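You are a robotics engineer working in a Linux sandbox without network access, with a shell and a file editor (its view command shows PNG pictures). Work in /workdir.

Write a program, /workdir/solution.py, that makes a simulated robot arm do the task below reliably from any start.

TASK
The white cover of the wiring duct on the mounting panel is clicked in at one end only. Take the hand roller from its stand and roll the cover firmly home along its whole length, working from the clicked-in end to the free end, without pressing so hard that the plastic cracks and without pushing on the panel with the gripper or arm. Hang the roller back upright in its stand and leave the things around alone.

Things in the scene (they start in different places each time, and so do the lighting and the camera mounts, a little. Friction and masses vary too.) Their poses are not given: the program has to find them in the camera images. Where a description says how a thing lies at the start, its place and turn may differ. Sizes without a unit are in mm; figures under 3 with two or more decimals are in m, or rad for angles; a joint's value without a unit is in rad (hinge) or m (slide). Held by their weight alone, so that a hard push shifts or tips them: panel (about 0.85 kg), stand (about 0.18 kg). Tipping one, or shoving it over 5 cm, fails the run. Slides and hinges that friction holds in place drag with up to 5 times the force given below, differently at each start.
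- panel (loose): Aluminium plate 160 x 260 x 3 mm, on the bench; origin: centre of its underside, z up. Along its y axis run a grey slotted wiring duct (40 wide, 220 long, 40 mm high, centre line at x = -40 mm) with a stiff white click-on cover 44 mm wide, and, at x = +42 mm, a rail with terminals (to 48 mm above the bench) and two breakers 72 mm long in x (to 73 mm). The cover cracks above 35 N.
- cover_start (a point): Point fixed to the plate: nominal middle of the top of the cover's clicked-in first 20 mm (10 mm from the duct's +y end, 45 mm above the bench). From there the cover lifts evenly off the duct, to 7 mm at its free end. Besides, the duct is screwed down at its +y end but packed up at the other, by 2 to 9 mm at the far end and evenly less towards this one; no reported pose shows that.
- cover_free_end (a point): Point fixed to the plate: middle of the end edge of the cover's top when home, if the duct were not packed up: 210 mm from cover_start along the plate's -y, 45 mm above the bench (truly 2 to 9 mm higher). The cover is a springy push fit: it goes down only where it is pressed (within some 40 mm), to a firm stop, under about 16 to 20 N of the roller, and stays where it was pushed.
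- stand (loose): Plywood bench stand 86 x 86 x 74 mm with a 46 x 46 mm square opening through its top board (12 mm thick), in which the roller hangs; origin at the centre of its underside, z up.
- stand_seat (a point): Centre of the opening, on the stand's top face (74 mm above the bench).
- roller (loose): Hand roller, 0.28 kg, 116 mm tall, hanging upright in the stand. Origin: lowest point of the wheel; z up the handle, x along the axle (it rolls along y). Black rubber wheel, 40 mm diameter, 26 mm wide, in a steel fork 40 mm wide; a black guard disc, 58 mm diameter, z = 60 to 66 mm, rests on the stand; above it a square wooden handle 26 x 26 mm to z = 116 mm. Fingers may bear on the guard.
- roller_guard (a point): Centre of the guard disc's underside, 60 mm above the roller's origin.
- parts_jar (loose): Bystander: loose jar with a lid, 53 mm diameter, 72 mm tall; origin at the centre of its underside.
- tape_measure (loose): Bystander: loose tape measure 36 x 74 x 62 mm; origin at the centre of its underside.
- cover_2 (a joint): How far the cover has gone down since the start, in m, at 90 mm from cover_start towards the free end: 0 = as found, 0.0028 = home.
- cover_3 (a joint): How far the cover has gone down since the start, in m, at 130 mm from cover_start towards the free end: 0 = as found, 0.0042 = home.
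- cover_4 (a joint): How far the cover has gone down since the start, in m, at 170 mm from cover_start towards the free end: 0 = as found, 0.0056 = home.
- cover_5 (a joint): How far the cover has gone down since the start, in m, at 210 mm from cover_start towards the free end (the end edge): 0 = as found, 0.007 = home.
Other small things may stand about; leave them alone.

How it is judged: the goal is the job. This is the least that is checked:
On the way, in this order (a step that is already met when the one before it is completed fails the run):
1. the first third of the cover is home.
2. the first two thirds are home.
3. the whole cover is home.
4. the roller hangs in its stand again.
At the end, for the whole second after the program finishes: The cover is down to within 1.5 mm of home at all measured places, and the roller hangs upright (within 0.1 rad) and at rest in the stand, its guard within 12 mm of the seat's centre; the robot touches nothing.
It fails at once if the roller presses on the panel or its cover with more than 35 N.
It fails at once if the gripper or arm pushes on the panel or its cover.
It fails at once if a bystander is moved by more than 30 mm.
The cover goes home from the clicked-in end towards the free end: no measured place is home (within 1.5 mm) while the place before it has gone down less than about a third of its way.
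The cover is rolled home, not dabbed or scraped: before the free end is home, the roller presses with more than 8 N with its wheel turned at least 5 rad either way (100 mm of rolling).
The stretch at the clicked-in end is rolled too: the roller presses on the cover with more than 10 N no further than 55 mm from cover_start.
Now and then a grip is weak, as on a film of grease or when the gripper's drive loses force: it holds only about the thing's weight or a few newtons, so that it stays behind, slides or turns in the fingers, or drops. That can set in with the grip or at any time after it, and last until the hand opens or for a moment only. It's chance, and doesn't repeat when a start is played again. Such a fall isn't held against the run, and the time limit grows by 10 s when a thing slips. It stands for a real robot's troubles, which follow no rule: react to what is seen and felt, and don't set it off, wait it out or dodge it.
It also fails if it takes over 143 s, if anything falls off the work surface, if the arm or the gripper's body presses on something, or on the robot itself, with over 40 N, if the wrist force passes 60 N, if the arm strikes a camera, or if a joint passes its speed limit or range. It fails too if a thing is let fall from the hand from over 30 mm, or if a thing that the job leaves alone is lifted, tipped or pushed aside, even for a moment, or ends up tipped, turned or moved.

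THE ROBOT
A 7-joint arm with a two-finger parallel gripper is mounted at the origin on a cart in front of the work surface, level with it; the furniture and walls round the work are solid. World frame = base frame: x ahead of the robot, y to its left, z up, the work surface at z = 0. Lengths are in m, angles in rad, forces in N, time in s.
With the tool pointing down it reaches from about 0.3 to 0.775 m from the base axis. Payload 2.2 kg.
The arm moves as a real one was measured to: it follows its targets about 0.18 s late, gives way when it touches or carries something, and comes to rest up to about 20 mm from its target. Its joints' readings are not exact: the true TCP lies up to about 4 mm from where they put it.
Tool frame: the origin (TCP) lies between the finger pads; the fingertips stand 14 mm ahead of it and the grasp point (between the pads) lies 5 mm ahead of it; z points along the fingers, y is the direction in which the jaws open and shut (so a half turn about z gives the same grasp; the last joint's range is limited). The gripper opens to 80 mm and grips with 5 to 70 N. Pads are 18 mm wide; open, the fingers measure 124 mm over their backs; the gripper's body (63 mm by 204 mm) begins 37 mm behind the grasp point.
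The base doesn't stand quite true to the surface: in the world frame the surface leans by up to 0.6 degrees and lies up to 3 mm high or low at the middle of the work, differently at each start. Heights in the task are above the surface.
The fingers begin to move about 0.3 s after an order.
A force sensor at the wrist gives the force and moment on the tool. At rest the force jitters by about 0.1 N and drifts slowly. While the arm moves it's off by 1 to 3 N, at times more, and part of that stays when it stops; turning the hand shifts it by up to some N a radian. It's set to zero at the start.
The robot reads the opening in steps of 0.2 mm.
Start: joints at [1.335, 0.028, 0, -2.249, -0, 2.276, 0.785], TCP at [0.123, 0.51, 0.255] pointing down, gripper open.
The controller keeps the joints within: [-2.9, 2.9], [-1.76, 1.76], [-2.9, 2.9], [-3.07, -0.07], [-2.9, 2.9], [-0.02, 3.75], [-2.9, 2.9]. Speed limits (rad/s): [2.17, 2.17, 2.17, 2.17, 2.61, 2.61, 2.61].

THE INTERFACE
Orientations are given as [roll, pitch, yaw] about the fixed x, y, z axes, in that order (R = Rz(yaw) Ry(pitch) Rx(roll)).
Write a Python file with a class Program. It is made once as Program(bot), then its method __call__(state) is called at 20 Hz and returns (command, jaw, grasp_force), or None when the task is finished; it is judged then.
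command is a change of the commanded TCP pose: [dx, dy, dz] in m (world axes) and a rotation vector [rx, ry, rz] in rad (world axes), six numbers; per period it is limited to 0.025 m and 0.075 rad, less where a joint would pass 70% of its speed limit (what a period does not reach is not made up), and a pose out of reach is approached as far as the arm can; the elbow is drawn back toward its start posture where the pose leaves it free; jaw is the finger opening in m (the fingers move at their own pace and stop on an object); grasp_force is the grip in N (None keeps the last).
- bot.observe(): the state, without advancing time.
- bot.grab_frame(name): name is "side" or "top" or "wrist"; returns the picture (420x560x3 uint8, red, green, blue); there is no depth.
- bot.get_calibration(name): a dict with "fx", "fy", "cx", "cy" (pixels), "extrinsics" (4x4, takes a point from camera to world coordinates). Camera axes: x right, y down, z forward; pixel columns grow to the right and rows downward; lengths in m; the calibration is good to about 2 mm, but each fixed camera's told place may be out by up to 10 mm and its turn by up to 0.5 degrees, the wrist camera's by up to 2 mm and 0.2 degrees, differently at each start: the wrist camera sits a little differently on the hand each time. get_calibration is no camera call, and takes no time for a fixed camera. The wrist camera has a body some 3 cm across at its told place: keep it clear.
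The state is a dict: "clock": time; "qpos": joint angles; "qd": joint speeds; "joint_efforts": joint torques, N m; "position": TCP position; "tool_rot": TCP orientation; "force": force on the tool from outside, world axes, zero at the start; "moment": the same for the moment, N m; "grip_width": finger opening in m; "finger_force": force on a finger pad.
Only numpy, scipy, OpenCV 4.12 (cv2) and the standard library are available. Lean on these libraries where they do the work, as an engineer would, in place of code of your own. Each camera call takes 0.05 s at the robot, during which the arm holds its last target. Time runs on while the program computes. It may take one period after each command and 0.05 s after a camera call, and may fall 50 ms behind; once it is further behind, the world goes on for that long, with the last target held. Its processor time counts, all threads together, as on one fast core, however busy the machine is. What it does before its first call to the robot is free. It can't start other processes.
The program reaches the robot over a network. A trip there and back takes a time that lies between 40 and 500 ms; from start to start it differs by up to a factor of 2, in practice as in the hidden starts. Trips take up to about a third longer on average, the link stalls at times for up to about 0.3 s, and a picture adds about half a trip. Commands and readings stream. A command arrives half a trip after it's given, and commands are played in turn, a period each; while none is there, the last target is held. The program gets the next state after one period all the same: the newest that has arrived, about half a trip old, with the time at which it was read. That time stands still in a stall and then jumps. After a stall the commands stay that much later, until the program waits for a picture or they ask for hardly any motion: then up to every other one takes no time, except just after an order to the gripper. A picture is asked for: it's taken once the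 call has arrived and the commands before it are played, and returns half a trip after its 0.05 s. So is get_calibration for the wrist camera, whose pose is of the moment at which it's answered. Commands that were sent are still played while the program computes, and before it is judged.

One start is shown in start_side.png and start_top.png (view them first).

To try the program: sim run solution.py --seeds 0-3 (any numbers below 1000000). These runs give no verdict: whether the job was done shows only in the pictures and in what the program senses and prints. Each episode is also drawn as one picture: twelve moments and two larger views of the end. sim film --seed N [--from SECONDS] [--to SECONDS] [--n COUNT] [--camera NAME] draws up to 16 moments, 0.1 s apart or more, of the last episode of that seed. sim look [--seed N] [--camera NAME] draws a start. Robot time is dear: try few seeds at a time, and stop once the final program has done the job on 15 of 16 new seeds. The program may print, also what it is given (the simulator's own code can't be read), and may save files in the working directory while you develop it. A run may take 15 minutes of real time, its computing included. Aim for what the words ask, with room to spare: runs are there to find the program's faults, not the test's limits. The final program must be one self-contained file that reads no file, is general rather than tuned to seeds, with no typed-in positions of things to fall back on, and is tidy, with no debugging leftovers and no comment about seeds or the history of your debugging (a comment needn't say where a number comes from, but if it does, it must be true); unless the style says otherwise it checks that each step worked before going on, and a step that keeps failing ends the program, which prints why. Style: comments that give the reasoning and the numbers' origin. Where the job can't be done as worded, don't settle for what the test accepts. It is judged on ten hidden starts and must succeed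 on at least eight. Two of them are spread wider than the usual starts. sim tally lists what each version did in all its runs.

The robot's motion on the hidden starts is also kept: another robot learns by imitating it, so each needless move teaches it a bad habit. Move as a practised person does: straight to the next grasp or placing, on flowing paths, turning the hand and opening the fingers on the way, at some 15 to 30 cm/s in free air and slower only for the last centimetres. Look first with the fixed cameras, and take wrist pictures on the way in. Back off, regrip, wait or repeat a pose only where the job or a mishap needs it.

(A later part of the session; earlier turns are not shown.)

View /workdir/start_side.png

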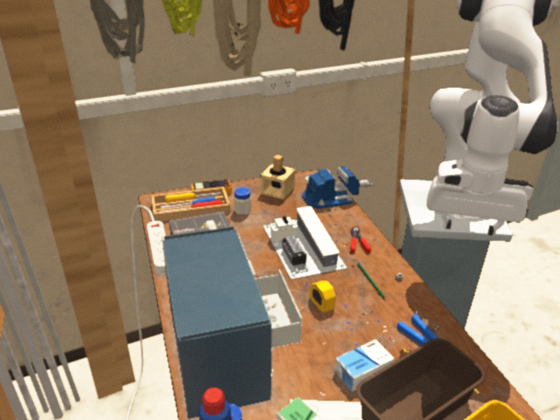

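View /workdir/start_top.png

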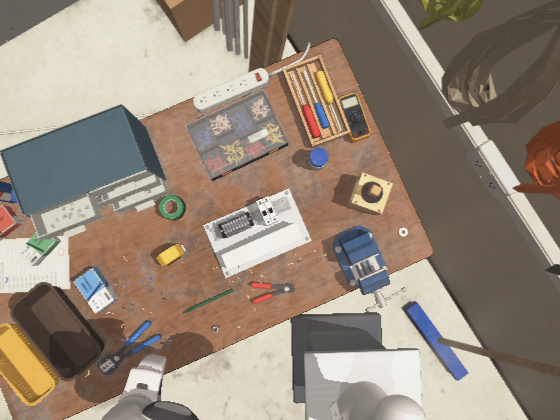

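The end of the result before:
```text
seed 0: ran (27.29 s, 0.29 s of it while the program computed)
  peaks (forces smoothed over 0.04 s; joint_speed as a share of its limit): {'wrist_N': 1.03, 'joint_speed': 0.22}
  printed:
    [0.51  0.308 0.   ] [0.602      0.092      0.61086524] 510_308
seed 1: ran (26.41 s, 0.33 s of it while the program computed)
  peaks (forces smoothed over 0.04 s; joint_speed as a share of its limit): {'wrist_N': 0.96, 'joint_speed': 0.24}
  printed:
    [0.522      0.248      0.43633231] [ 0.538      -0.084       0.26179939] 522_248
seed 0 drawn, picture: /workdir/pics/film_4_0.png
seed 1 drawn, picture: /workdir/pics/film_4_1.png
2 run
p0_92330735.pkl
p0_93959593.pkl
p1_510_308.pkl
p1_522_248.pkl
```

```bash
cd /workdir; python3 -c "import matplotlib" ; cat > v1.py <<'E'
import pickle,glob,cv2,numpy as np
from scipy.spatial.transform import Rotation as Rot
np.set_printoptions(precision=4,suppress=True,linewidth=200)
rows=[]
for f in sorted(glob.glob('data/p1*')):
    d=pickle.load(open(f,'rb'))
    w=[p for p in d['pics'] if p[0]=='wrist']
    rows+= [np.hstack([p[1] for p in w[:2]]),np.hstack([p[1] for p in w[2:]])]
    for p in w:
        st=p[5]; T=np.eye(4); T[:3,:3]=Rot.from_euler('xyz',st['tool_rot']).as_matrix(); T[:3,3]=st['position']
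        print([round(x['clock'],3) for x in p[3:]], (np.linalg.inv(T)@p[2]['extrinsics'])[:3].ravel())
for l in d['log'][::4]:
    print(round(l['clock'],2),l['cmd'],(l['position']-l['cmd'])*1000,(Rot.from_euler('xyz',l['tool_rot'])*Rot.from_matrix(l['cr']).inv()).as_rotvec(),l['force'].round(1))
cv2.imwrite('a.png',np.vstack([np.hstack(rows[:2]),np.hstack(rows[2:])])[...,::-1])
cv2.imwrite('a.png',np.vstack(rows)[...,::-1])
E
python3 v1.py
```

View /workdir/a.png

```text
[4.775, 5.683, 6.2] [-0.0014 -0.9492 -0.3146  0.0677  1.     -0.0017  0.0007 -0.0139 -0.0012 -0.3146  0.9492 -0.0786]
[9.0, 9.883, 10.375] [-0.0014 -0.9492 -0.3146  0.0677  1.     -0.0017  0.0007 -0.0139 -0.0012 -0.3146  0.9492 -0.0786]
[12.4, 13.192, 13.75] [-0.0014 -0.9492 -0.3146  0.0677  1.     -0.0017  0.0007 -0.0139 -0.0012 -0.3146  0.9492 -0.0786]
[16.533, 17.433, 17.967] [-0.0014 -0.9492 -0.3146  0.0677  1.     -0.0017  0.0007 -0.0139 -0.0012 -0.3146  0.9492 -0.0786]
[4.758, 5.542, 6.025] [-0.0014 -0.9492 -0.3146  0.0677  1.     -0.0017  0.0007 -0.0139 -0.0012 -0.3146  0.9492 -0.0786]
[8.775, 9.567, 10.033] [-0.0014 -0.9492 -0.3146  0.0677  1.     -0.0017  0.0007 -0.0139 -0.0012 -0.3146  0.9492 -0.0786]
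[11.967, 12.783, 13.242] [-0.0014 -0.9492 -0.3146  0.0677  1.     -0.0017  0.0007 -0.0139 -0.0012 -0.3146  0.9492 -0.0786]
[15.983, 16.7, 17.158] [-0.0014 -0.9492 -0.3146  0.0677  1.     -0.0017  0.0007 -0.0139 -0.0012 -0.3146  0.9492 -0.0786]
0.0 [0.1225 0.51   0.255 ] [-0.0195 -0.0216 -2.9495] [-0.005   0.0012  0.0001] [0. 0. 0.]
1.77 [0.127  0.5068 0.2556] [-4.5168  3.1682 -3.4963] [-0.005   0.0012  0.0103] [0.  0.  0.1]
1.97 [0.1452 0.4939 0.2578] [-22.6892  16.0549  -5.7072] [-0.0049  0.0013  0.0513] [-0.1  0.1  0.1]
2.17 [0.1806 0.4688 0.2621] [-58.0332  41.1149 -10.0119] [-0.0049  0.0015  0.1312] [-0.   0.1  0.1]
2.35 [0.2312 0.4329 0.2682] [-108.2323   76.9125  -16.1799] [-0.0048  0.0018  0.2448] [-0.3  0.3  0. ]
2.52 [0.2915 0.3901 0.2756] [-161.9595  117.3051  -24.3236] [-0.0065  0.0026  0.3678] [-1.1  0.7  0.7]
2.74 [0.3539 0.3459 0.2832] [-194.4526  146.9422  -33.4479] [-0.0116  0.0058  0.446 ] [-1.2  0.2  1. ]
2.93 [0.4103 0.306  0.29  ] [-207.2548  160.2296  -35.8297] [-0.0067  0.0065  0.4752] [-1.6  0.4  0.8]
3.17 [0.4538 0.2751 0.2953] [-182.5701  143.972   -31.8442] [ 0.0028 -0.0001  0.4168] [-1.3 -0.1  0.2]
3.32 [0.4804 0.2562 0.2986] [-165.1845  128.6998  -29.4758] [ 0.0052 -0.0026  0.3734] [-1.5 -0.4 -0.4]
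3.56 [0.4909 0.2487 0.2999] [-111.9138   79.4206  -23.0836] [ 0.0116 -0.0058  0.2367] [-2.7 -1.1 -1. ]
3.77 [0.492 0.248 0.3  ] [-63.996   37.6868 -11.351 ] [ 0.0128 -0.0147  0.1219] [-1.9 -0.5 -0.3]
3.97 [0.492 0.248 0.3  ] [-29.1421  11.5482  -6.5981] [ 0.0023 -0.0214  0.045 ] [-3.  -0.9 -1.5]
4.17 [0.492 0.248 0.3  ] [-9.6886 -0.023  -6.4059] [-0.0042 -0.0213  0.0034] [-2.9 -0.6  0. ]
4.36 [0.492 0.248 0.3  ] [-3.2359 -2.8116 -6.7743] [-0.0073 -0.0205 -0.0084] [-3.1 -0.4 -0. ]
4.53 [0.492 0.248 0.3  ] [-3.0694 -1.8099 -6.6042] [-0.0074 -0.0201 -0.0069] [-3.4 -0.5 -0.3]
4.76 [0.492  0.2479 0.3   ] [-3.2433 -1.2081 -6.5379] [-0.0068 -0.0197 -0.0059] [-3.4 -0.6 -0.2]
6.23 [0.4923 0.2415 0.2987] [-3.5896  5.4173 -5.4015] [-0.0052 -0.0187 -0.0007] [-3.4 -0.6  0.1]
6.45 [0.4937 0.2167 0.2938] [-4.8996 30.1805 -0.4805] [-0.0054 -0.0186  0.0188] [-3.5 -0.6  0.1]
6.65 [0.496  0.1717 0.2848] [-7.2912 75.2312  8.4599] [-0.0057 -0.0185  0.0544] [-3.5 -0.5  0.2]
6.83 [0.4992 0.1127 0.2731] [ -9.7086 132.7346  20.1321] [-0.006  -0.018   0.0979] [-3.6  0.1 -0.2]
7.03 [0.5025 0.0507 0.2608] [ -8.7427 185.0601  32.0003] [-0.0071 -0.0163  0.1302] [-3.4  0.2  0.5]
7.23 [ 0.5053 -0.0025  0.2502] [ -5.8848 208.1647  33.946 ] [-0.0141  0.0022  0.1446] [-3.3 -0.  -0.7]
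7.43 [ 0.5071 -0.0378  0.2432] [ -1.6386 191.1392  28.6194] [-0.0142  0.0146  0.1301] [-3.1  0.1  0.2]
7.63 [ 0.5079 -0.0525  0.2403] [  1.009  141.3138  19.9701] [-0.0086  0.0164  0.0911] [-4.  -0.9  0. ]
7.84 [ 0.508 -0.054  0.24 ] [ 1.1917 81.559   9.5799] [-0.0059  0.0155  0.0456] [-4.4  0.1  0.4]
8.04 [ 0.508 -0.054  0.24 ] [-0.7888 38.5563  4.0912] [-0.0049  0.0117  0.013 ] [-4.7 -0.4 -0.5]
8.22 [ 0.508 -0.054  0.24 ] [-2.2217 11.8809  1.6016] [-0.0056  0.0089 -0.0067] [-4.3 -0.4 -0.3]
8.41 [ 0.508 -0.054  0.24 ] [-2.607   0.8189 -0.7405] [-0.0075  0.0091 -0.0156] [-3.9 -0.6  0.1]
8.65 [ 0.508 -0.054  0.24 ] [-2.4089  1.4691 -1.7043] [-0.0079  0.0097 -0.0137] [-4.3 -0.   0. ]
8.78 [ 0.508  -0.054   0.2399] [-2.3636  2.1591 -1.6554] [-0.0078  0.0096 -0.0124] [-4.2 -0.1  0. ]
10.23 [ 0.5111 -0.0571  0.2338] [-5.426   5.1899  4.3825] [-0.0069  0.0096 -0.0127] [-4.2 -0.2  0.2]
10.43 [ 0.5202 -0.0662  0.2156] [-14.5275  14.2902  22.5829] [-0.0069  0.0096 -0.0127] [-4.2 -0.1  0.3]
10.61 [ 0.5309 -0.0769  0.1941] [-25.2664  25.031   44.0588] [-0.0069  0.0096 -0.0127] [-4.2 -0.1  0.2]
10.84 [ 0.5372 -0.0832  0.1816] [-31.1063  30.766   55.9663] [-0.0073  0.0083 -0.0135] [-4.3  0.3  0.6]
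11.04 [ 0.538 -0.084  0.18 ] [-29.2014  26.3198  48.9896] [-0.0115  0.004  -0.013 ] [-4.6 -0.2  1.1]
11.24 [ 0.538 -0.084  0.18 ] [-23.9484  16.3119  27.885 ] [-0.0121  0.0025 -0.0125] [-4.3  0.4  0.4]
11.42 [ 0.538 -0.084  0.18 ] [-16.3315   7.1759   8.6711] [-0.0137  0.0059 -0.0127] [-3.5 -0.2 -0.9]
11.64 [ 0.538 -0.084  0.18 ] [-9.3375  1.6331 -4.6772] [-0.0164  0.0116 -0.0129] [-3.9 -0.7 -0.3]
11.83 [ 0.538 -0.084  0.18 ] [-7.2504  1.9914 -4.9318] [-0.0151  0.0101 -0.0121] [-4.3 -0.4  0.3]
11.97 [ 0.5379 -0.084   0.18  ] [-6.5206  2.3152 -4.5784] [-0.0137  0.0088 -0.0117] [-3.9 -0.6  0. ]
14.19 [ 0.5297 -0.084   0.1841] [ 1.9322  3.0019 -8.9837] [-0.0064  0.0081 -0.0125] [-4.2 -0.4  0.4]
14.38 [ 0.5055 -0.084   0.1963] [ 26.2002   3.0003 -21.1177] [-0.0063  0.0081 -0.0125] [-4.2 -0.3  0.4]
14.57 [ 0.4768 -0.084   0.2106] [ 54.8407   3.0249 -35.4402] [-0.0063  0.0081 -0.0125] [-4.2 -0.3  0.3]
14.81 [ 0.4601 -0.084   0.2189] [ 71.4608   2.6453 -43.8029] [-0.0052  0.008  -0.0135] [-4.1 -0.3 -0.1]
15.01 [ 0.458 -0.084  0.22 ] [ 66.3581   1.3225 -40.8962] [-0.0017  0.0064 -0.0192] [-3.2 -1.  -0.2]
15.2 [ 0.458 -0.084  0.22 ] [ 44.2113   0.4657 -27.877 ] [ 0.0011  0.0012 -0.0217] [-4.1 -0.7 -1.2]
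15.4 [ 0.458 -0.084  0.22 ] [ 19.335    0.8164 -12.3432] [ 0.0044 -0.0033 -0.0219] [-4.2 -0.3  0.6]
15.57 [ 0.458 -0.084  0.22 ] [ 8.2281  2.0439 -6.1892] [ 0.0063 -0.0081 -0.0217] [-4.8 -0.3  0. ]
15.77 [ 0.458 -0.084  0.22 ] [ 5.524   3.0221 -6.6756] [ 0.007  -0.006  -0.0207] [-4.1  0.  -0.6]
15.98 [ 0.458 -0.084  0.22 ] [ 5.2366  3.1856 -6.9449] [ 0.0068 -0.0053 -0.0204] [-4.3 -0.2 -0.3]
17.36 [ 0.4583 -0.084   0.22  ] [ 4.9112  3.0715 -6.9041] [ 0.0059 -0.0052 -0.0204] [-4.4 -0.3 -0. ]
17.57 [ 0.4596 -0.084   0.22  ] [ 3.6522  3.0707 -6.9076] [ 0.0059 -0.0052 -0.0204] [-4.5 -0.3 -0.1]
17.73 [ 0.462 -0.084  0.22 ] [ 1.2775  3.0717 -6.9067] [ 0.0059 -0.0052 -0.0204] [-4.5 -0.3 -0.1]
17.93 [ 0.4652 -0.084   0.22  ] [-1.9976  3.0667 -6.9015] [ 0.0057 -0.0052 -0.0203] [-4.5 -0.1 -0.1]
18.15 [ 0.4689 -0.084   0.22  ] [-5.6928  3.1292 -6.8959] [ 0.0055 -0.0052 -0.0202] [-4.4 -0.3 -0.1]
18.36 [ 0.4725 -0.084   0.22  ] [-9.2023  3.4076 -6.8875] [ 0.0053 -0.0052 -0.0195] [-4.4 -0.4 -0. ]
18.57 [ 0.4754 -0.084   0.22  ] [-11.9882   3.8897  -6.8801] [ 0.005  -0.0051 -0.0184] [-4.5 -0.4 -0. ]
18.7 [ 0.4772 -0.084   0.22  ] [-13.7171   4.2169  -6.8444] [ 0.0049 -0.0052 -0.0176] [-4.3 -0.4 -0.1]
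18.98 [ 0.4779 -0.084   0.22  ] [-12.0379   4.5631  -4.7181] [ 0.0038 -0.0103 -0.016 ] [-4.1 -0.4  0. ]
19.13 [ 0.478 -0.084  0.22 ] [-10.0411   4.5703  -3.6813] [ 0.0031 -0.0132 -0.0151] [-4.2 -0.8 -0.1]
19.35 [ 0.478 -0.084  0.22 ] [-7.4394  4.4473 -3.891 ] [ 0.0025 -0.0138 -0.0144] [-4.  -0.3 -0.2]
19.57 [ 0.478 -0.084  0.22 ] [-5.6886  4.3084 -4.3117] [ 0.0021 -0.0137 -0.0139] [-3.9 -0.5 -0.1]
19.73 [ 0.478  -0.0839  0.22  ] [-5.2164  4.1734 -4.3939] [ 0.002  -0.0137 -0.0139] [-4.3 -0.4 -0.1]
19.98 [ 0.478  -0.0832  0.22  ] [-5.1034  3.407  -4.362 ] [ 0.0019 -0.0138 -0.0139] [-4.3 -0.6 -0.2]
20.16 [ 0.478  -0.0814  0.22  ] [-5.1043  1.5795 -4.3625] [ 0.0018 -0.0138 -0.0139] [-4.2 -0.5 -0.2]
20.3 [ 0.478  -0.0785  0.22  ] [-5.1077 -1.2979 -4.3634] [ 0.0018 -0.0138 -0.0139] [-4.3 -0.5 -0.2]
20.57 [ 0.478  -0.0749  0.22  ] [-5.0654 -4.623  -4.3595] [ 0.0017 -0.0138 -0.0133] [-4.2 -0.7 -0.1]
20.77 [ 0.478  -0.0712  0.22  ] [-4.909  -7.3911 -4.3591] [ 0.0016 -0.0137 -0.0113] [-4.3 -0.9  0.1]
20.93 [ 0.478 -0.068  0.22 ] [-4.6652 -9.1776 -4.3577] [ 0.0015 -0.0137 -0.0082] [-4.2 -0.8 -0.1]
21.18 [ 0.478  -0.0656  0.22  ] [-4.1957 -8.6262 -4.3542] [ 0.0014 -0.0137 -0.0019] [-3.8 -0.6 -0.4]
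21.38 [ 0.478  -0.0643  0.22  ] [-3.77   -7.1219 -4.3507] [ 0.0012 -0.0137  0.004 ] [-4.2 -0.7 -0. ]
21.56 [ 0.478 -0.064  0.22 ] [-3.4103 -5.0094 -4.3501] [ 0.0011 -0.0136  0.0091] [-3.9 -0.4  0.1]
21.73 [ 0.478 -0.064  0.22 ] [-3.1437 -3.1564 -4.3482] [ 0.0009 -0.0136  0.0131] [-4.1 -0.6  0.5]
21.98 [ 0.478 -0.064  0.22 ] [-2.8916 -1.353  -4.3479] [ 0.0008 -0.0136  0.0165] [-4.2 -0.5 -0.2]
22.1 [ 0.478 -0.064  0.22 ] [-2.8287 -0.9097 -4.344 ] [ 0.0008 -0.0136  0.0169] [-4.  -0.3  0. ]
22.36 [ 0.478  -0.064   0.2197] [-2.808  -0.7441 -4.0266] [ 0.0008 -0.0136  0.0169] [-4.  -0.4  0. ]
22.55 [ 0.478  -0.064   0.2184] [-2.8097 -0.7433 -2.7706] [ 0.0008 -0.0136  0.0169] [-4.  -0.4 -0. ]
22.77 [ 0.478 -0.064  0.216] [-2.8078 -0.7444 -0.3938] [ 0.0008 -0.0136  0.0169] [-4.  -0.4  0. ]
22.93 [ 0.478  -0.064   0.2128] [-2.8068 -0.7449  2.8835] [ 0.0008 -0.0136  0.0169] [-4.  -0.4 -0. ]
23.17 [ 0.478  -0.064   0.2091] [-2.8322 -0.7389  6.4894] [ 0.0008 -0.0134  0.0169] [-3.9 -0.5  0.1]
23.36 [ 0.478  -0.064   0.2055] [-3.0994 -0.7039  8.9529] [ 0.0012 -0.0111  0.0169] [-4.1 -0.4  0.2]
23.57 [ 0.478  -0.064   0.2026] [-3.7339 -0.6219  9.271 ] [ 0.0019 -0.0058  0.0168] [-4.  -0.1  0.2]
23.76 [ 0.478  -0.064   0.2008] [-4.4659 -0.5272  8.2071] [0.0027 0.0001 0.0168] [-3.7 -0.3  0.2]
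23.97 [ 0.478  -0.064   0.2001] [-5.109  -0.4471  5.7134] [0.0035 0.0059 0.0167] [-3.5  0.1  0.2]
24.13 [ 0.478 -0.064  0.2  ] [-4.8023 -0.4967  3.3064] [0.0036 0.0068 0.0167] [-4.2 -0.3  0.2]
24.38 [ 0.478 -0.064  0.2  ] [-4.335  -0.5745  0.1025] [0.0036 0.0074 0.0167] [-4.  -0.2  0.1]
24.57 [ 0.478 -0.064  0.2  ] [-4.1488 -0.6052 -1.3169] [0.0036 0.0077 0.0167] [-4.  -0.2 -0. ]
Traceback (most recent call last):
  File "<string>", line 1, in <module>
    import matplotlib
ModuleNotFoundError: No module named 'matplotlib'
```

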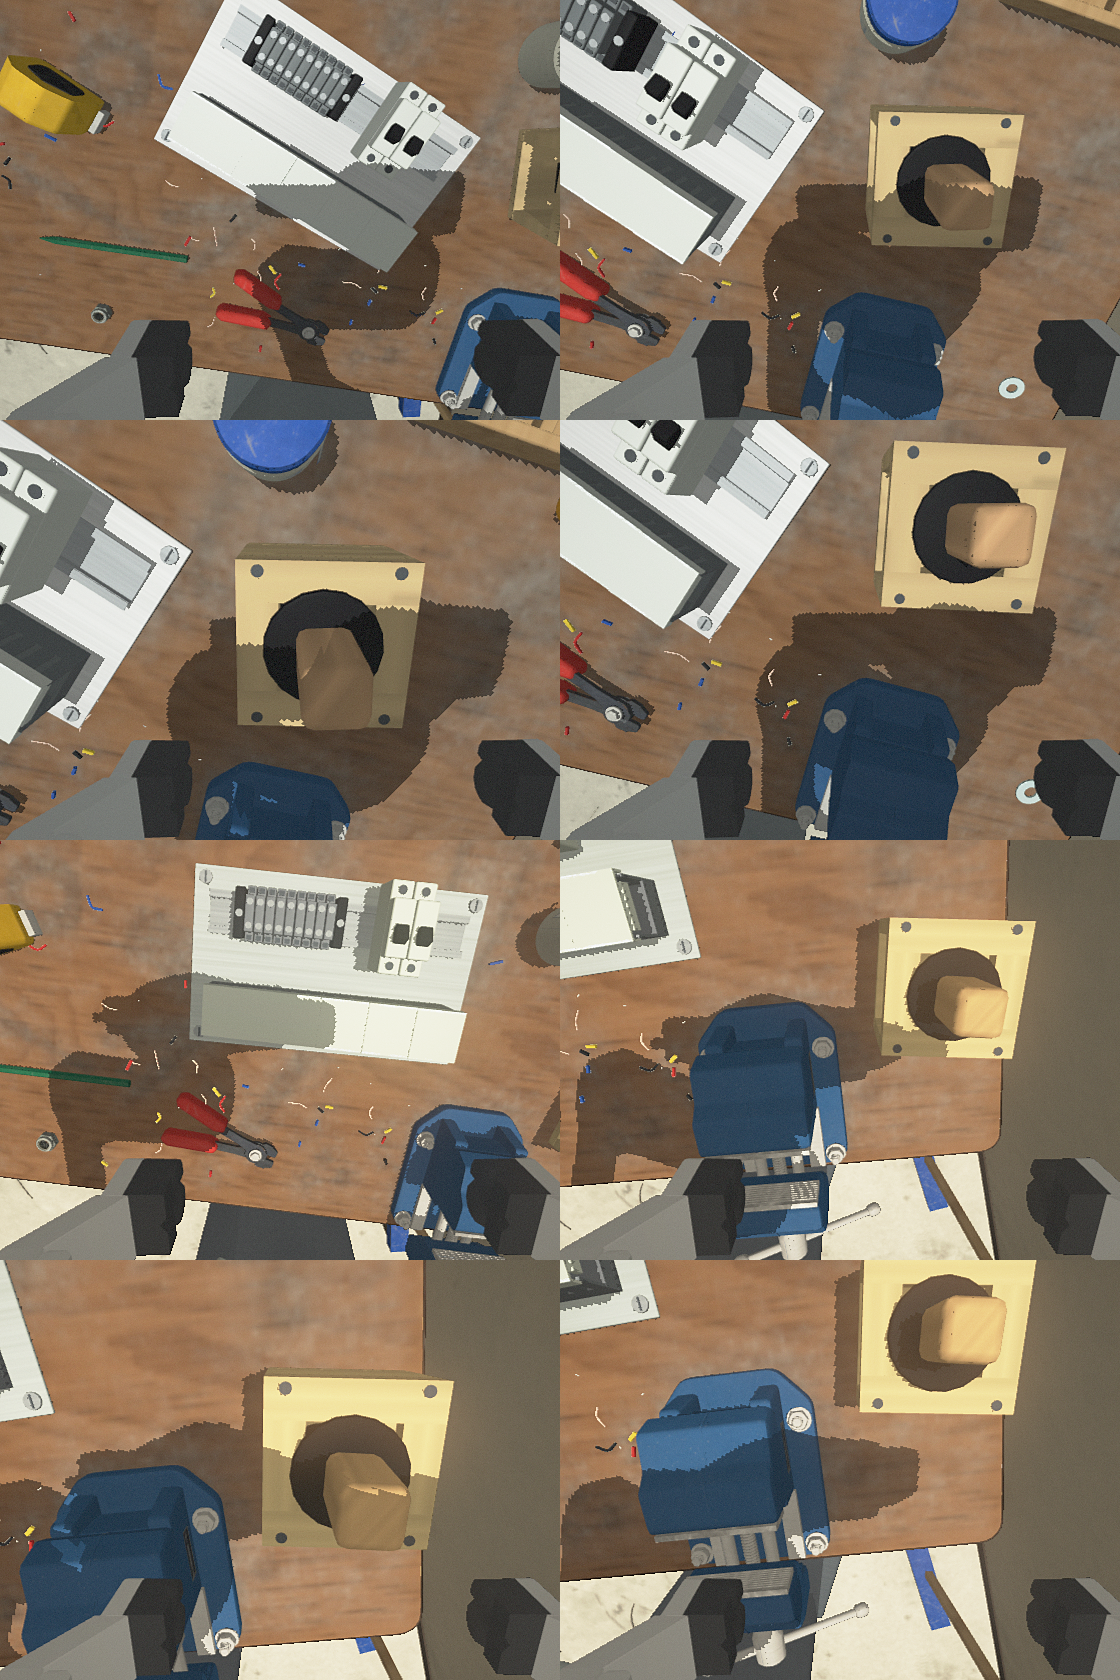

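```bash
cd /workdir; for s in $(seq 0 41); do sim look --seed $s --camera side >/dev/null; done; ls pics | sort -V | tail -3; cat > v2.py <<'E'
import cv2,numpy as np
t=[]
for i in range(48,90):
    im=cv2.imread(f'pics/look_{i}.png'); 
    hsv=cv2.cvtColor(im,cv2.COLOR_BGR2HSV)
    t.append(cv2.resize(im[135:245,225:335],None,fx=2.5,fy=2.5,interpolation=cv2.INTER_CUBIC))
cv2.imwrite('a.png',np.vstack([np.hstack(t[i:i+6]) for i in range(0,42,6)]))
E
python3 v2.py
```

View /workdir/a.png

```text
look_87.png
look_88.png
look_89.png
```

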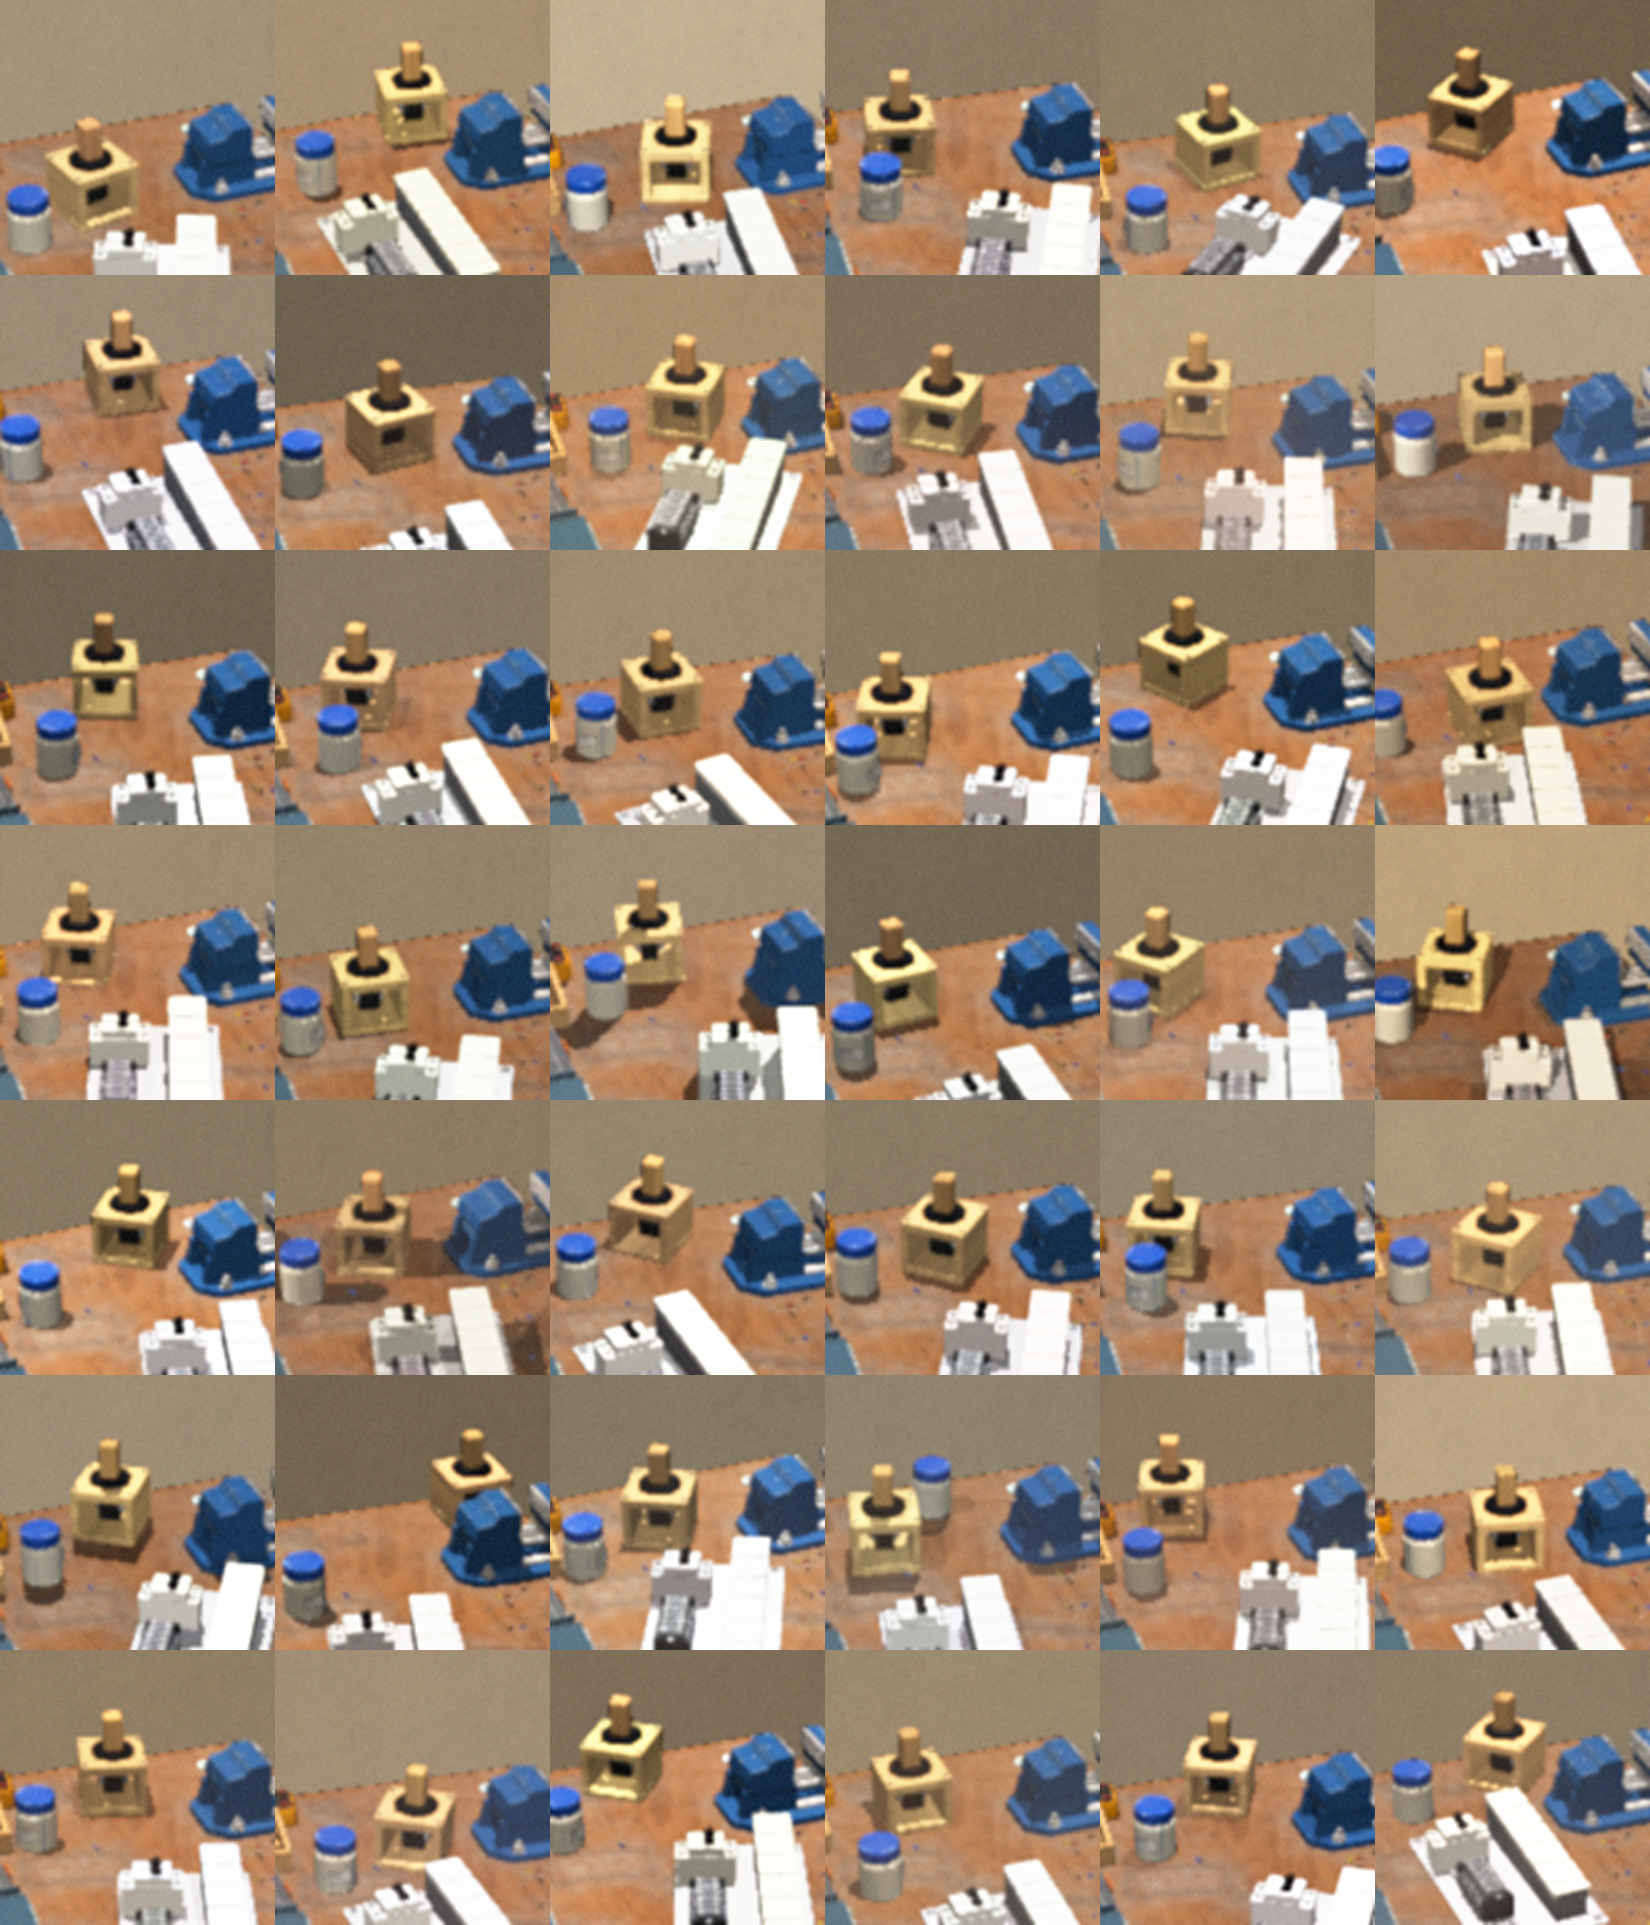

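```bash
cd /workdir; cat > kin.py <<'E'
import numpy as np
from scipy.spatial.transform import Rotation as Rot
DH=[(0,.333,0),(0,0,-np.pi/2),(0,.316,np.pi/2),(.0825,0,np.pi/2),(-.0825,.384,-np.pi/2),(0,0,np.pi/2),(.088,0,np.pi/2)]
def fk(q,L=0.107+0.0984):
    T=np.eye(4); ax=[];o=[]
    for (a,d,al),t in zip(DH,q):
        ca,sa,c,s=np.cos(al),np.sin(al),np.cos(t),np.sin(t)
        T=T@np.array([[c,-s,0,a],[s*ca,c*ca,-sa,-d*sa],[s*sa,c*sa,ca,d*ca],[0,0,0,1]]); ax.append(T[:3,2]);o.append(T[:3,3])
    p=T[:3,3]+L*T[:3,2]; R=T[:3,:3]@Rot.from_euler('z',-np.pi/4).as_matrix()
    J=np.vstack([np.cross(ax,p-np.array(o)).T,np.array(ax).T])
    return p,R,J
E
cat > v3.py <<'E'
import pickle,glob,numpy as np
from kin import *
np.set_printoptions(precision=3,suppress=True,linewidth=220)
d=pickle.load(open('data/p1_522_248.pkl','rb')); L=d['log']
for l in L[::90]:
    p,R,J=fk(l['qpos']); print((p-l['position'])*1000,(Rot.from_matrix(R)*Rot.from_euler('xyz',l['tool_rot']).inv()).as_rotvec())
p,R,_=fk([1.335, 0.028, 0, -2.249, -0, 2.276, 0.785]);print(p*1000,Rot.from_matrix(R).as_euler('xyz'))
for l in L[::3]:
    if l['clock']>16 or l['clock']<5: print(round(l['clock'],2),l['cmd']*1000,l['qpos'],l['joint_efforts'].round(2))
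E
python3 v3.py
```

```text
[0.    0.001 0.2  ] [0. 0. 0.]
[0.002 0.003 0.2  ] [0. 0. 0.]
[0.001 0.    0.2  ] [0. 0. 0.]
[-0.003 -0.     0.2  ] [-0. -0.  0.]
[122.604 510.284 254.65 ] [-3.142  0.001  1.335]
0.0 [122.542 509.97  255.005] [ 1.335  0.032  0.    -2.249  0.     2.277  0.785] [ -0.24 -29.92  -0.2   21.5    0.48   2.45   0.03]
1.72 [124.911 508.29  255.294] [ 1.335  0.032  0.    -2.249 -0.     2.277  0.785] [ -0.24 -29.93  -0.2   21.49   0.47   2.45   0.03]
1.84 [134.054 501.808 256.407] [ 1.335  0.032  0.    -2.249  0.     2.277  0.785] [ -0.24 -29.93  -0.21  21.49   0.48   2.45   0.03]
2.02 [152.434 488.775 258.645] [ 1.335  0.032  0.    -2.249 -0.     2.277  0.785] [ -0.24 -29.93  -0.21  21.49   0.48   2.45   0.02]
2.17 [180.555 468.835 262.07 ] [ 1.335  0.032  0.    -2.249  0.     2.277  0.785] [ -0.31 -29.94  -0.26  21.48   0.48   2.45   0.03]
2.29 [217.356 442.741 266.552] [ 1.335  0.032  0.    -2.249 -0.     2.277  0.785] [ -0.96 -30.1   -0.91  21.32   0.5    2.42   0.1 ]
2.44 [260.595 412.081 271.818] [ 1.335  0.032 -0.005 -2.25   0.     2.277  0.785] [ -2.34 -30.9   -1.8   20.98   0.53   2.37   0.2 ]
2.62 [307.25 379.   277.5 ] [ 1.322  0.031 -0.022 -2.255 -0.     2.277  0.785] [ -2.98 -32.77  -2.44  21.04   0.46   2.39   0.2 ]
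2.74 [353.905 345.919 283.182] [ 1.299  0.022 -0.041 -2.268 -0.     2.277  0.785] [ -2.89 -32.78  -2.37  21.15   0.28   2.28   0.11]
2.88 [397.144 315.259 288.448] [ 1.262 -0.003 -0.072 -2.29  -0.     2.277  0.785] [ -2.7  -31.52  -2.21  21.16  -0.07   1.99  -0.04]
3.07 [433.945 289.165 292.93 ] [ 1.195 -0.042 -0.124 -2.32  -0.003  2.277  0.785] [ -2.27 -29.46  -1.69  21.28  -0.29   1.52  -0.24]
3.22 [462.066 269.225 296.355] [ 1.13  -0.065 -0.172 -2.331 -0.013  2.27   0.785] [ -0.07 -28.18   0.62  21.32  -0.28   1.55  -0.54]
3.32 [480.446 256.192 298.593] [ 1.087 -0.074 -0.202 -2.331 -0.016  2.264  0.782] [ -1.45 -27.81  -0.66  22.51  -0.27   1.55  -0.44]
3.44 [489.589 249.71  299.706] [ 1.034 -0.079 -0.238 -2.328 -0.019  2.259  0.779] [ -1.52 -27.43  -0.6   24.    -0.23   1.61  -0.46]
3.66 [491.958 248.03  299.995] [ 0.942 -0.074 -0.292 -2.292 -0.019  2.237  0.768] [ -0.45 -24.83   0.54  23.81   0.4    1.62  -0.46]
3.8 [492. 248. 300.] [ 0.89  -0.054 -0.316 -2.251 -0.019  2.219  0.765] [ -0.04 -25.36   0.83  23.6    1.03   1.59  -0.47]
3.97 [492. 248. 300.] [ 0.842 -0.019 -0.328 -2.201 -0.017  2.203  0.765] [ -0.07 -27.31   0.54  23.77   1.45   1.59  -0.45]
4.12 [492. 248. 300.] [ 0.812  0.01  -0.328 -2.166 -0.011  2.193  0.765] [ -0.26 -28.83   0.73  23.9    1.41   1.59  -0.45]
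4.27 [492. 248. 300.] [ 0.796  0.028 -0.327 -2.145 -0.007  2.188  0.765] [ -0.52 -29.54   1.13  24.01   1.42   1.6   -0.41]
4.41 [492. 248. 300.] [ 0.783  0.034 -0.316 -2.139 -0.007  2.185  0.765] [ -1.01 -29.63   0.56  24.15   1.42   1.61  -0.32]
4.53 [492. 248. 300.] [ 0.772  0.034 -0.303 -2.137 -0.007  2.185  0.765] [ -1.3  -29.63   0.27  24.17   1.39   1.61  -0.28]
4.71 [492. 248. 300.] [ 0.755  0.034 -0.286 -2.137 -0.007  2.184  0.765] [ -1.26 -29.79   0.3   24.19   1.35   1.61  -0.28]
17.21 [458.023 -84.    220.   ] [-0.095 -0.051 -0.08  -2.473  0.004  2.426  0.366] [ -1.07 -26.78   0.78  19.95  -0.27   1.79  -0.47]
17.36 [458.321 -84.    220.   ] [-0.095 -0.051 -0.08  -2.473  0.004  2.426  0.366] [ -1.06 -26.78   0.78  19.96  -0.27   1.78  -0.47]
17.49 [459.158 -84.    220.   ] [-0.095 -0.051 -0.08  -2.473  0.004  2.426  0.366] [ -1.07 -26.78   0.79  19.95  -0.27   1.78  -0.47]
17.67 [460.632 -84.    220.   ] [-0.095 -0.051 -0.08  -2.473  0.004  2.426  0.366] [ -1.06 -26.78   0.78  19.95  -0.27   1.78  -0.46]
17.78 [462.703 -84.    220.   ] [-0.095 -0.051 -0.08  -2.473  0.004  2.426  0.366] [ -1.1  -26.78   0.8   19.96  -0.26   1.79  -0.47]
17.93 [465.229 -84.    220.   ] [-0.097 -0.051 -0.077 -2.473  0.004  2.426  0.366] [ -1.07 -26.75   0.79  20.02  -0.24   1.79  -0.47]
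18.11 [468. -84. 220.] [-0.101 -0.051 -0.074 -2.473  0.004  2.426  0.366] [ -1.05 -26.69   0.79  20.22  -0.22   1.82  -0.47]
18.27 [470.771 -84.    220.   ] [-0.104 -0.051 -0.07  -2.473  0.004  2.426  0.366] [ -1.05 -26.56   0.79  20.6   -0.18   1.87  -0.45]
18.41 [473.297 -84.    220.   ] [-0.106 -0.051 -0.067 -2.473  0.004  2.426  0.366] [ -1.06 -26.42   0.78  21.01  -0.14   1.93  -0.44]
18.57 [475.368 -84.    220.   ] [-0.109 -0.051 -0.064 -2.473  0.004  2.426  0.366] [ -1.07 -26.21   0.77  21.62  -0.1    2.01  -0.42]
18.65 [476.842 -84.    220.   ] [-0.11  -0.051 -0.062 -2.473  0.004  2.426  0.366] [ -1.06 -26.11   0.76  21.92  -0.09   2.05  -0.42]
18.85 [477.679 -84.    220.   ] [-0.112 -0.051 -0.059 -2.471  0.004  2.426  0.366] [ -1.07 -25.48   0.75  22.04  -0.04   1.96  -0.39]
19.02 [477.977 -84.    220.   ] [-0.115 -0.051 -0.055 -2.466  0.004  2.426  0.366] [ -1.07 -25.02   0.75  21.95  -0.01   1.84  -0.37]
19.13 [478. -84. 220.] [-0.116 -0.049 -0.054 -2.462  0.004  2.426  0.366] [ -1.07 -25.14   0.74  21.96   0.01   1.82  -0.35]
19.31 [478. -84. 220.] [-0.118 -0.043 -0.051 -2.456  0.004  2.426  0.366] [ -1.08 -25.54   0.73  22.     0.03   1.81  -0.35]
19.43 [478. -84. 220.] [-0.119 -0.039 -0.05  -2.452  0.004  2.426  0.366] [ -1.08 -25.75   0.72  22.01   0.03   1.79  -0.34]
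19.62 [478. -84. 220.] [-0.121 -0.035 -0.047 -2.448  0.004  2.426  0.366] [ -1.07 -25.88   0.72  22.     0.05   1.78  -0.33]
19.73 [478.    -83.925 220.   ] [-0.122 -0.034 -0.046 -2.448  0.004  2.426  0.366] [ -1.07 -25.88   0.72  22.     0.05   1.77  -0.34]
19.93 [478.    -83.468 220.   ] [-0.124 -0.034 -0.044 -2.447  0.004  2.426  0.366] [ -1.08 -25.86   0.72  22.01   0.05   1.77  -0.34]
20.07 [478.    -82.422 220.   ] [-0.125 -0.034 -0.043 -2.447  0.004  2.426  0.366] [ -1.06 -25.86   0.72  22.03   0.05   1.77  -0.34]
20.21 [478.    -80.738 220.   ] [-0.126 -0.034 -0.042 -2.447  0.004  2.426  0.366] [ -1.08 -25.87   0.72  22.02   0.06   1.78  -0.34]
20.3 [478.    -78.496 220.   ] [-0.127 -0.034 -0.041 -2.447  0.004  2.426  0.366] [ -1.07 -25.86   0.72  22.02   0.05   1.77  -0.34]
20.52 [478.    -75.863 220.   ] [-0.129 -0.034 -0.039 -2.447  0.004  2.426  0.366] [ -1.03 -25.87   0.76  22.     0.06   1.77  -0.32]
20.68 [478.    -73.064 220.   ] [-0.13  -0.034 -0.037 -2.447  0.004  2.426  0.366] [ -1.01 -25.89   0.78  21.96   0.09   1.77  -0.27]
20.82 [478.    -70.349 220.   ] [-0.13  -0.034 -0.035 -2.447  0.004  2.426  0.366] [ -0.98 -25.9    0.77  21.9    0.13   1.75  -0.19]
20.93 [478.    -67.954 220.   ] [-0.13  -0.034 -0.033 -2.447  0.004  2.426  0.366] [ -0.92 -25.92   0.75  21.84   0.16   1.75  -0.12]
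21.12 [478.   -66.07 220.  ] [-0.13  -0.034 -0.028 -2.447  0.004  2.426  0.366] [ -0.78 -25.95   0.74  21.72   0.24   1.73   0.03]
21.23 [478.   -64.81 220.  ] [-0.13  -0.034 -0.025 -2.447  0.004  2.426  0.366] [ -0.68 -25.98   0.72  21.65   0.28   1.72   0.12]
21.42 [478.    -64.171 220.   ] [-0.13  -0.034 -0.019 -2.447  0.004  2.426  0.366] [ -0.51 -26.01   0.69  21.54   0.35   1.71   0.27]
21.56 [478.    -64.003 220.   ] [-0.13  -0.034 -0.015 -2.447  0.004  2.426  0.366] [ -0.39 -26.03   0.67  21.47   0.39   1.7    0.37]
21.69 [478. -64. 220.] [-0.13  -0.034 -0.012 -2.447  0.004  2.426  0.366] [ -0.28 -26.04   0.65  21.41   0.43   1.69   0.45]
21.88 [478. -64. 220.] [-0.13  -0.034 -0.009 -2.447  0.004  2.426  0.366] [ -0.18 -26.05   0.63  21.36   0.46   1.68   0.51]
22.02 [478. -64. 220.] [-0.13  -0.034 -0.007 -2.447  0.004  2.426  0.367] [ -0.13 -26.06   0.64  21.34   0.45   1.68   0.51]
22.1 [478.    -64.    219.997] [-0.13  -0.034 -0.007 -2.447  0.004  2.426  0.367] [ -0.11 -26.06   0.63  21.34   0.45   1.68   0.51]
22.31 [478.    -64.    219.829] [-0.13  -0.034 -0.006 -2.447  0.004  2.426  0.368] [ -0.08 -26.06   0.65  21.34   0.45   1.68   0.51]
22.48 [478.   -64.   219.19] [-0.13  -0.034 -0.006 -2.447  0.004  2.426  0.368] [ -0.08 -26.06   0.64  21.34   0.46   1.68   0.51]
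22.6 [478.   -64.   217.93] [-0.13  -0.034 -0.006 -2.447  0.004  2.426  0.368] [ -0.07 -26.06   0.64  21.34   0.45   1.68   0.5 ]
22.77 [478.    -64.    216.046] [-0.13  -0.034 -0.006 -2.447  0.004  2.426  0.368] [ -0.06 -26.06   0.62  21.34   0.46   1.68   0.51]
22.91 [478.    -64.    213.651] [-0.13  -0.034 -0.006 -2.447  0.004  2.426  0.368] [ -0.06 -26.     0.61  21.29   0.46   1.69   0.51]
23.06 [478.    -64.    210.936] [-0.13  -0.034 -0.006 -2.447  0.004  2.426  0.368] [ -0.05 -25.82   0.61  21.16   0.45   1.71   0.51]
23.22 [478.    -64.    208.137] [-0.13  -0.034 -0.006 -2.447  0.004  2.426  0.368] [ -0.05 -25.69   0.59  21.02   0.45   1.8    0.5 ]
23.36 [478.    -64.    205.504] [-0.13  -0.032 -0.006 -2.447  0.004  2.426  0.368] [ -0.05 -25.77   0.58  20.99   0.44   1.95   0.51]
23.52 [478.    -64.    203.262] [-0.13  -0.028 -0.006 -2.447  0.004  2.426  0.368] [ -0.05 -25.87   0.58  20.92   0.44   2.18   0.51]
23.63 [478.    -64.    201.578] [-0.13  -0.025 -0.006 -2.447  0.004  2.426  0.368] [ -0.05 -25.96   0.57  20.87   0.44   2.36   0.51]
23.81 [478.    -64.    200.532] [-0.13  -0.019 -0.006 -2.447  0.004  2.426  0.368] [ -0.05 -26.18   0.56  20.86   0.44   2.65   0.51]
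23.97 [478.    -64.    200.075] [-0.13  -0.013 -0.006 -2.447  0.004  2.427  0.368] [ -0.05 -26.2    0.55  20.66   0.43   2.75   0.51]
24.11 [478. -64. 200.] [-0.13  -0.008 -0.006 -2.447  0.004  2.432  0.368] [ -0.04 -26.35   0.55  20.5    0.43   2.72   0.51]
24.21 [478. -64. 200.] [-0.13  -0.004 -0.006 -2.447  0.004  2.435  0.368] [ -0.04 -26.5    0.56  20.43   0.43   2.73   0.5 ]
24.43 [478. -64. 200.] [-0.13   0.002 -0.006 -2.447  0.004  2.441  0.368] [ -0.03 -26.71   0.55  20.36   0.42   2.72   0.51]
24.57 [478. -64. 200.] [-0.13   0.004 -0.006 -2.447  0.004  2.443  0.368] [ -0.02 -26.74   0.55  20.32   0.44   2.72   0.51]
```

```bash
cd /workdir; cat >> kin.py <<'E'
def frames(q):
    T=np.eye(4); out=[]
    for (a,d,al),t in zip(DH,q):
        ca,sa,c,s=np.cos(al),np.sin(al),np.cos(t),np.sin(t)
        T=T@np.array([[c,-s,0,a],[s*ca,c*ca,-sa,-d*sa],[s*sa,c*sa,ca,d*ca],[0,0,0,1]]); out.append(T)
    return out
def gravY(q):
    F=frames(q); Y=np.zeros((7,7,4)); g=np.array([0,0,9.81])
    for j in range(7):
        z,o=F[j][:3,2],F[j][:3,3]
        for i in range(j,7):
            Y[j,i,3]=z@np.cross(F[i][:3,3]-o,g)
            Y[j,i,:3]=np.cross(F[i][:3,:3].T,g)@z
    return Y.reshape(7,28)
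E
cat > fit1.py <<'E'
import pickle,glob,numpy as np
from kin import *
from scipy.optimize import least_squares
np.set_printoptions(precision=3,suppress=True,linewidth=220)
for f in sorted(glob.glob('data/p1*')):
    L=pickle.load(open(f,'rb'))['log']
    # samples where the command has been constant for >0.7 s
    S=[l for i,l in enumerate(L) if i>16 and np.abs(L[i-16]['cmd']-l['cmd']).max()<3e-4 ]
    print(len(S))
    t=np.array([l['clock'] for l in L]); print('dt',np.diff(t)[40:80])
    Y=np.array([gravY(l['qpos']) for l in L]); tau=np.array([l['joint_efforts'] for l in L]); qd=np.array([l['qd'] for l in L]); q=np.array([l['qpos'] for l in L])
    v=np.gradient(q,axis=0)/np.maximum(np.gradient(t),.02)[:,None]
    A=[];b=[]
    for i in range(len(L)):
        for j in range(7):
            if .008<abs(v[i,j])<.2:
                r=np.zeros(14); r[j]=np.sign(v[i,j]); r[7+j]=v[i,j]; A.append(np.r_[Y[i,j],r]); b.append(tau[i,j])
    A=np.array(A);b=np.array(b); x=np.linalg.solve(A.T@A+1e-3*np.eye(42),A.T@b); print('fric',x[28:35],'visc',x[35:],np.std(A@x-b))
    D=[(fk(l['qpos'],.107+.0984),gravY(l['qpos']),l) for l in S]
    def res(p):
        r=[]
        for (pp,R,J),Yq,l in D:
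            Jf=fk(l['qpos'],.107+p[3])[2]
            K=Jf.T@np.diag([p[0]]*3+[p[1]]*3)@Jf+p[2]*np.diag([40,30,50,25,35,25,10])
            e=np.r_[l['cmd']-l['position'],Rot.from_matrix(l['cr']@R.T).as_rotvec()]
            r.append((J@np.linalg.solve(K,l['joint_efforts']-Yq@(x[:28]+p[4:]))-e)*[1e3,1e3,1e3,2e2,2e2,2e2])
        return np.r_[np.ravel(r),p[4:]*10]
    o=least_squares(res,np.r_[400,15,1,0,np.zeros(28)],x_scale=np.r_[400,15,1,.1,np.ones(28)*.1]); print(o.x[:4],o.fun[:-28].reshape(-1,6).std(0))
E
python3 fit1.py
```

```text
39
dt [0.033 0.05  0.092 0.05  0.008 0.05  0.05  0.075 0.05  0.058 0.05  0.05  0.05  0.033 0.008 0.05  0.05  0.117 0.008 0.042 0.05  0.092 0.05  0.    1.475 0.067 0.05  0.042 0.008 0.05  0.05  0.108 0.05  0.05  0.033 0.05
 0.05  0.075 0.05  0.042]
fric [1.334 1.314 0.575 1.169 0.69  0.814 0.491] visc [ 0.751 -0.866  1.99  -0.098 -0.12  -0.753  0.039] 0.4053208805659327
[429.038  16.027   0.842  -0.031] [0.829 0.314 0.409 0.089 0.201 0.213]
37
dt [0.05  0.05  0.058 0.05  0.033 0.05  0.067 0.05  0.05  0.05  0.05  0.05  0.05  0.05  0.042 0.05  0.05  0.05  0.025 0.05  0.075 0.05  0.05  0.05  1.317 0.058 0.05  0.05  0.05  0.042 0.05  0.075 0.05  0.033 0.05  0.067
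 0.05  0.042 0.05  0.033]
fric [1.086 1.124 0.587 1.126 0.963 0.663 0.483] visc [ 1.538  2.001  2.436  0.316  0.965 -0.732  0.092] 0.4175174745485028
[352.17   12.55    1.144  -0.033] [0.455 0.346 0.378 0.27  0.314 0.467]
```

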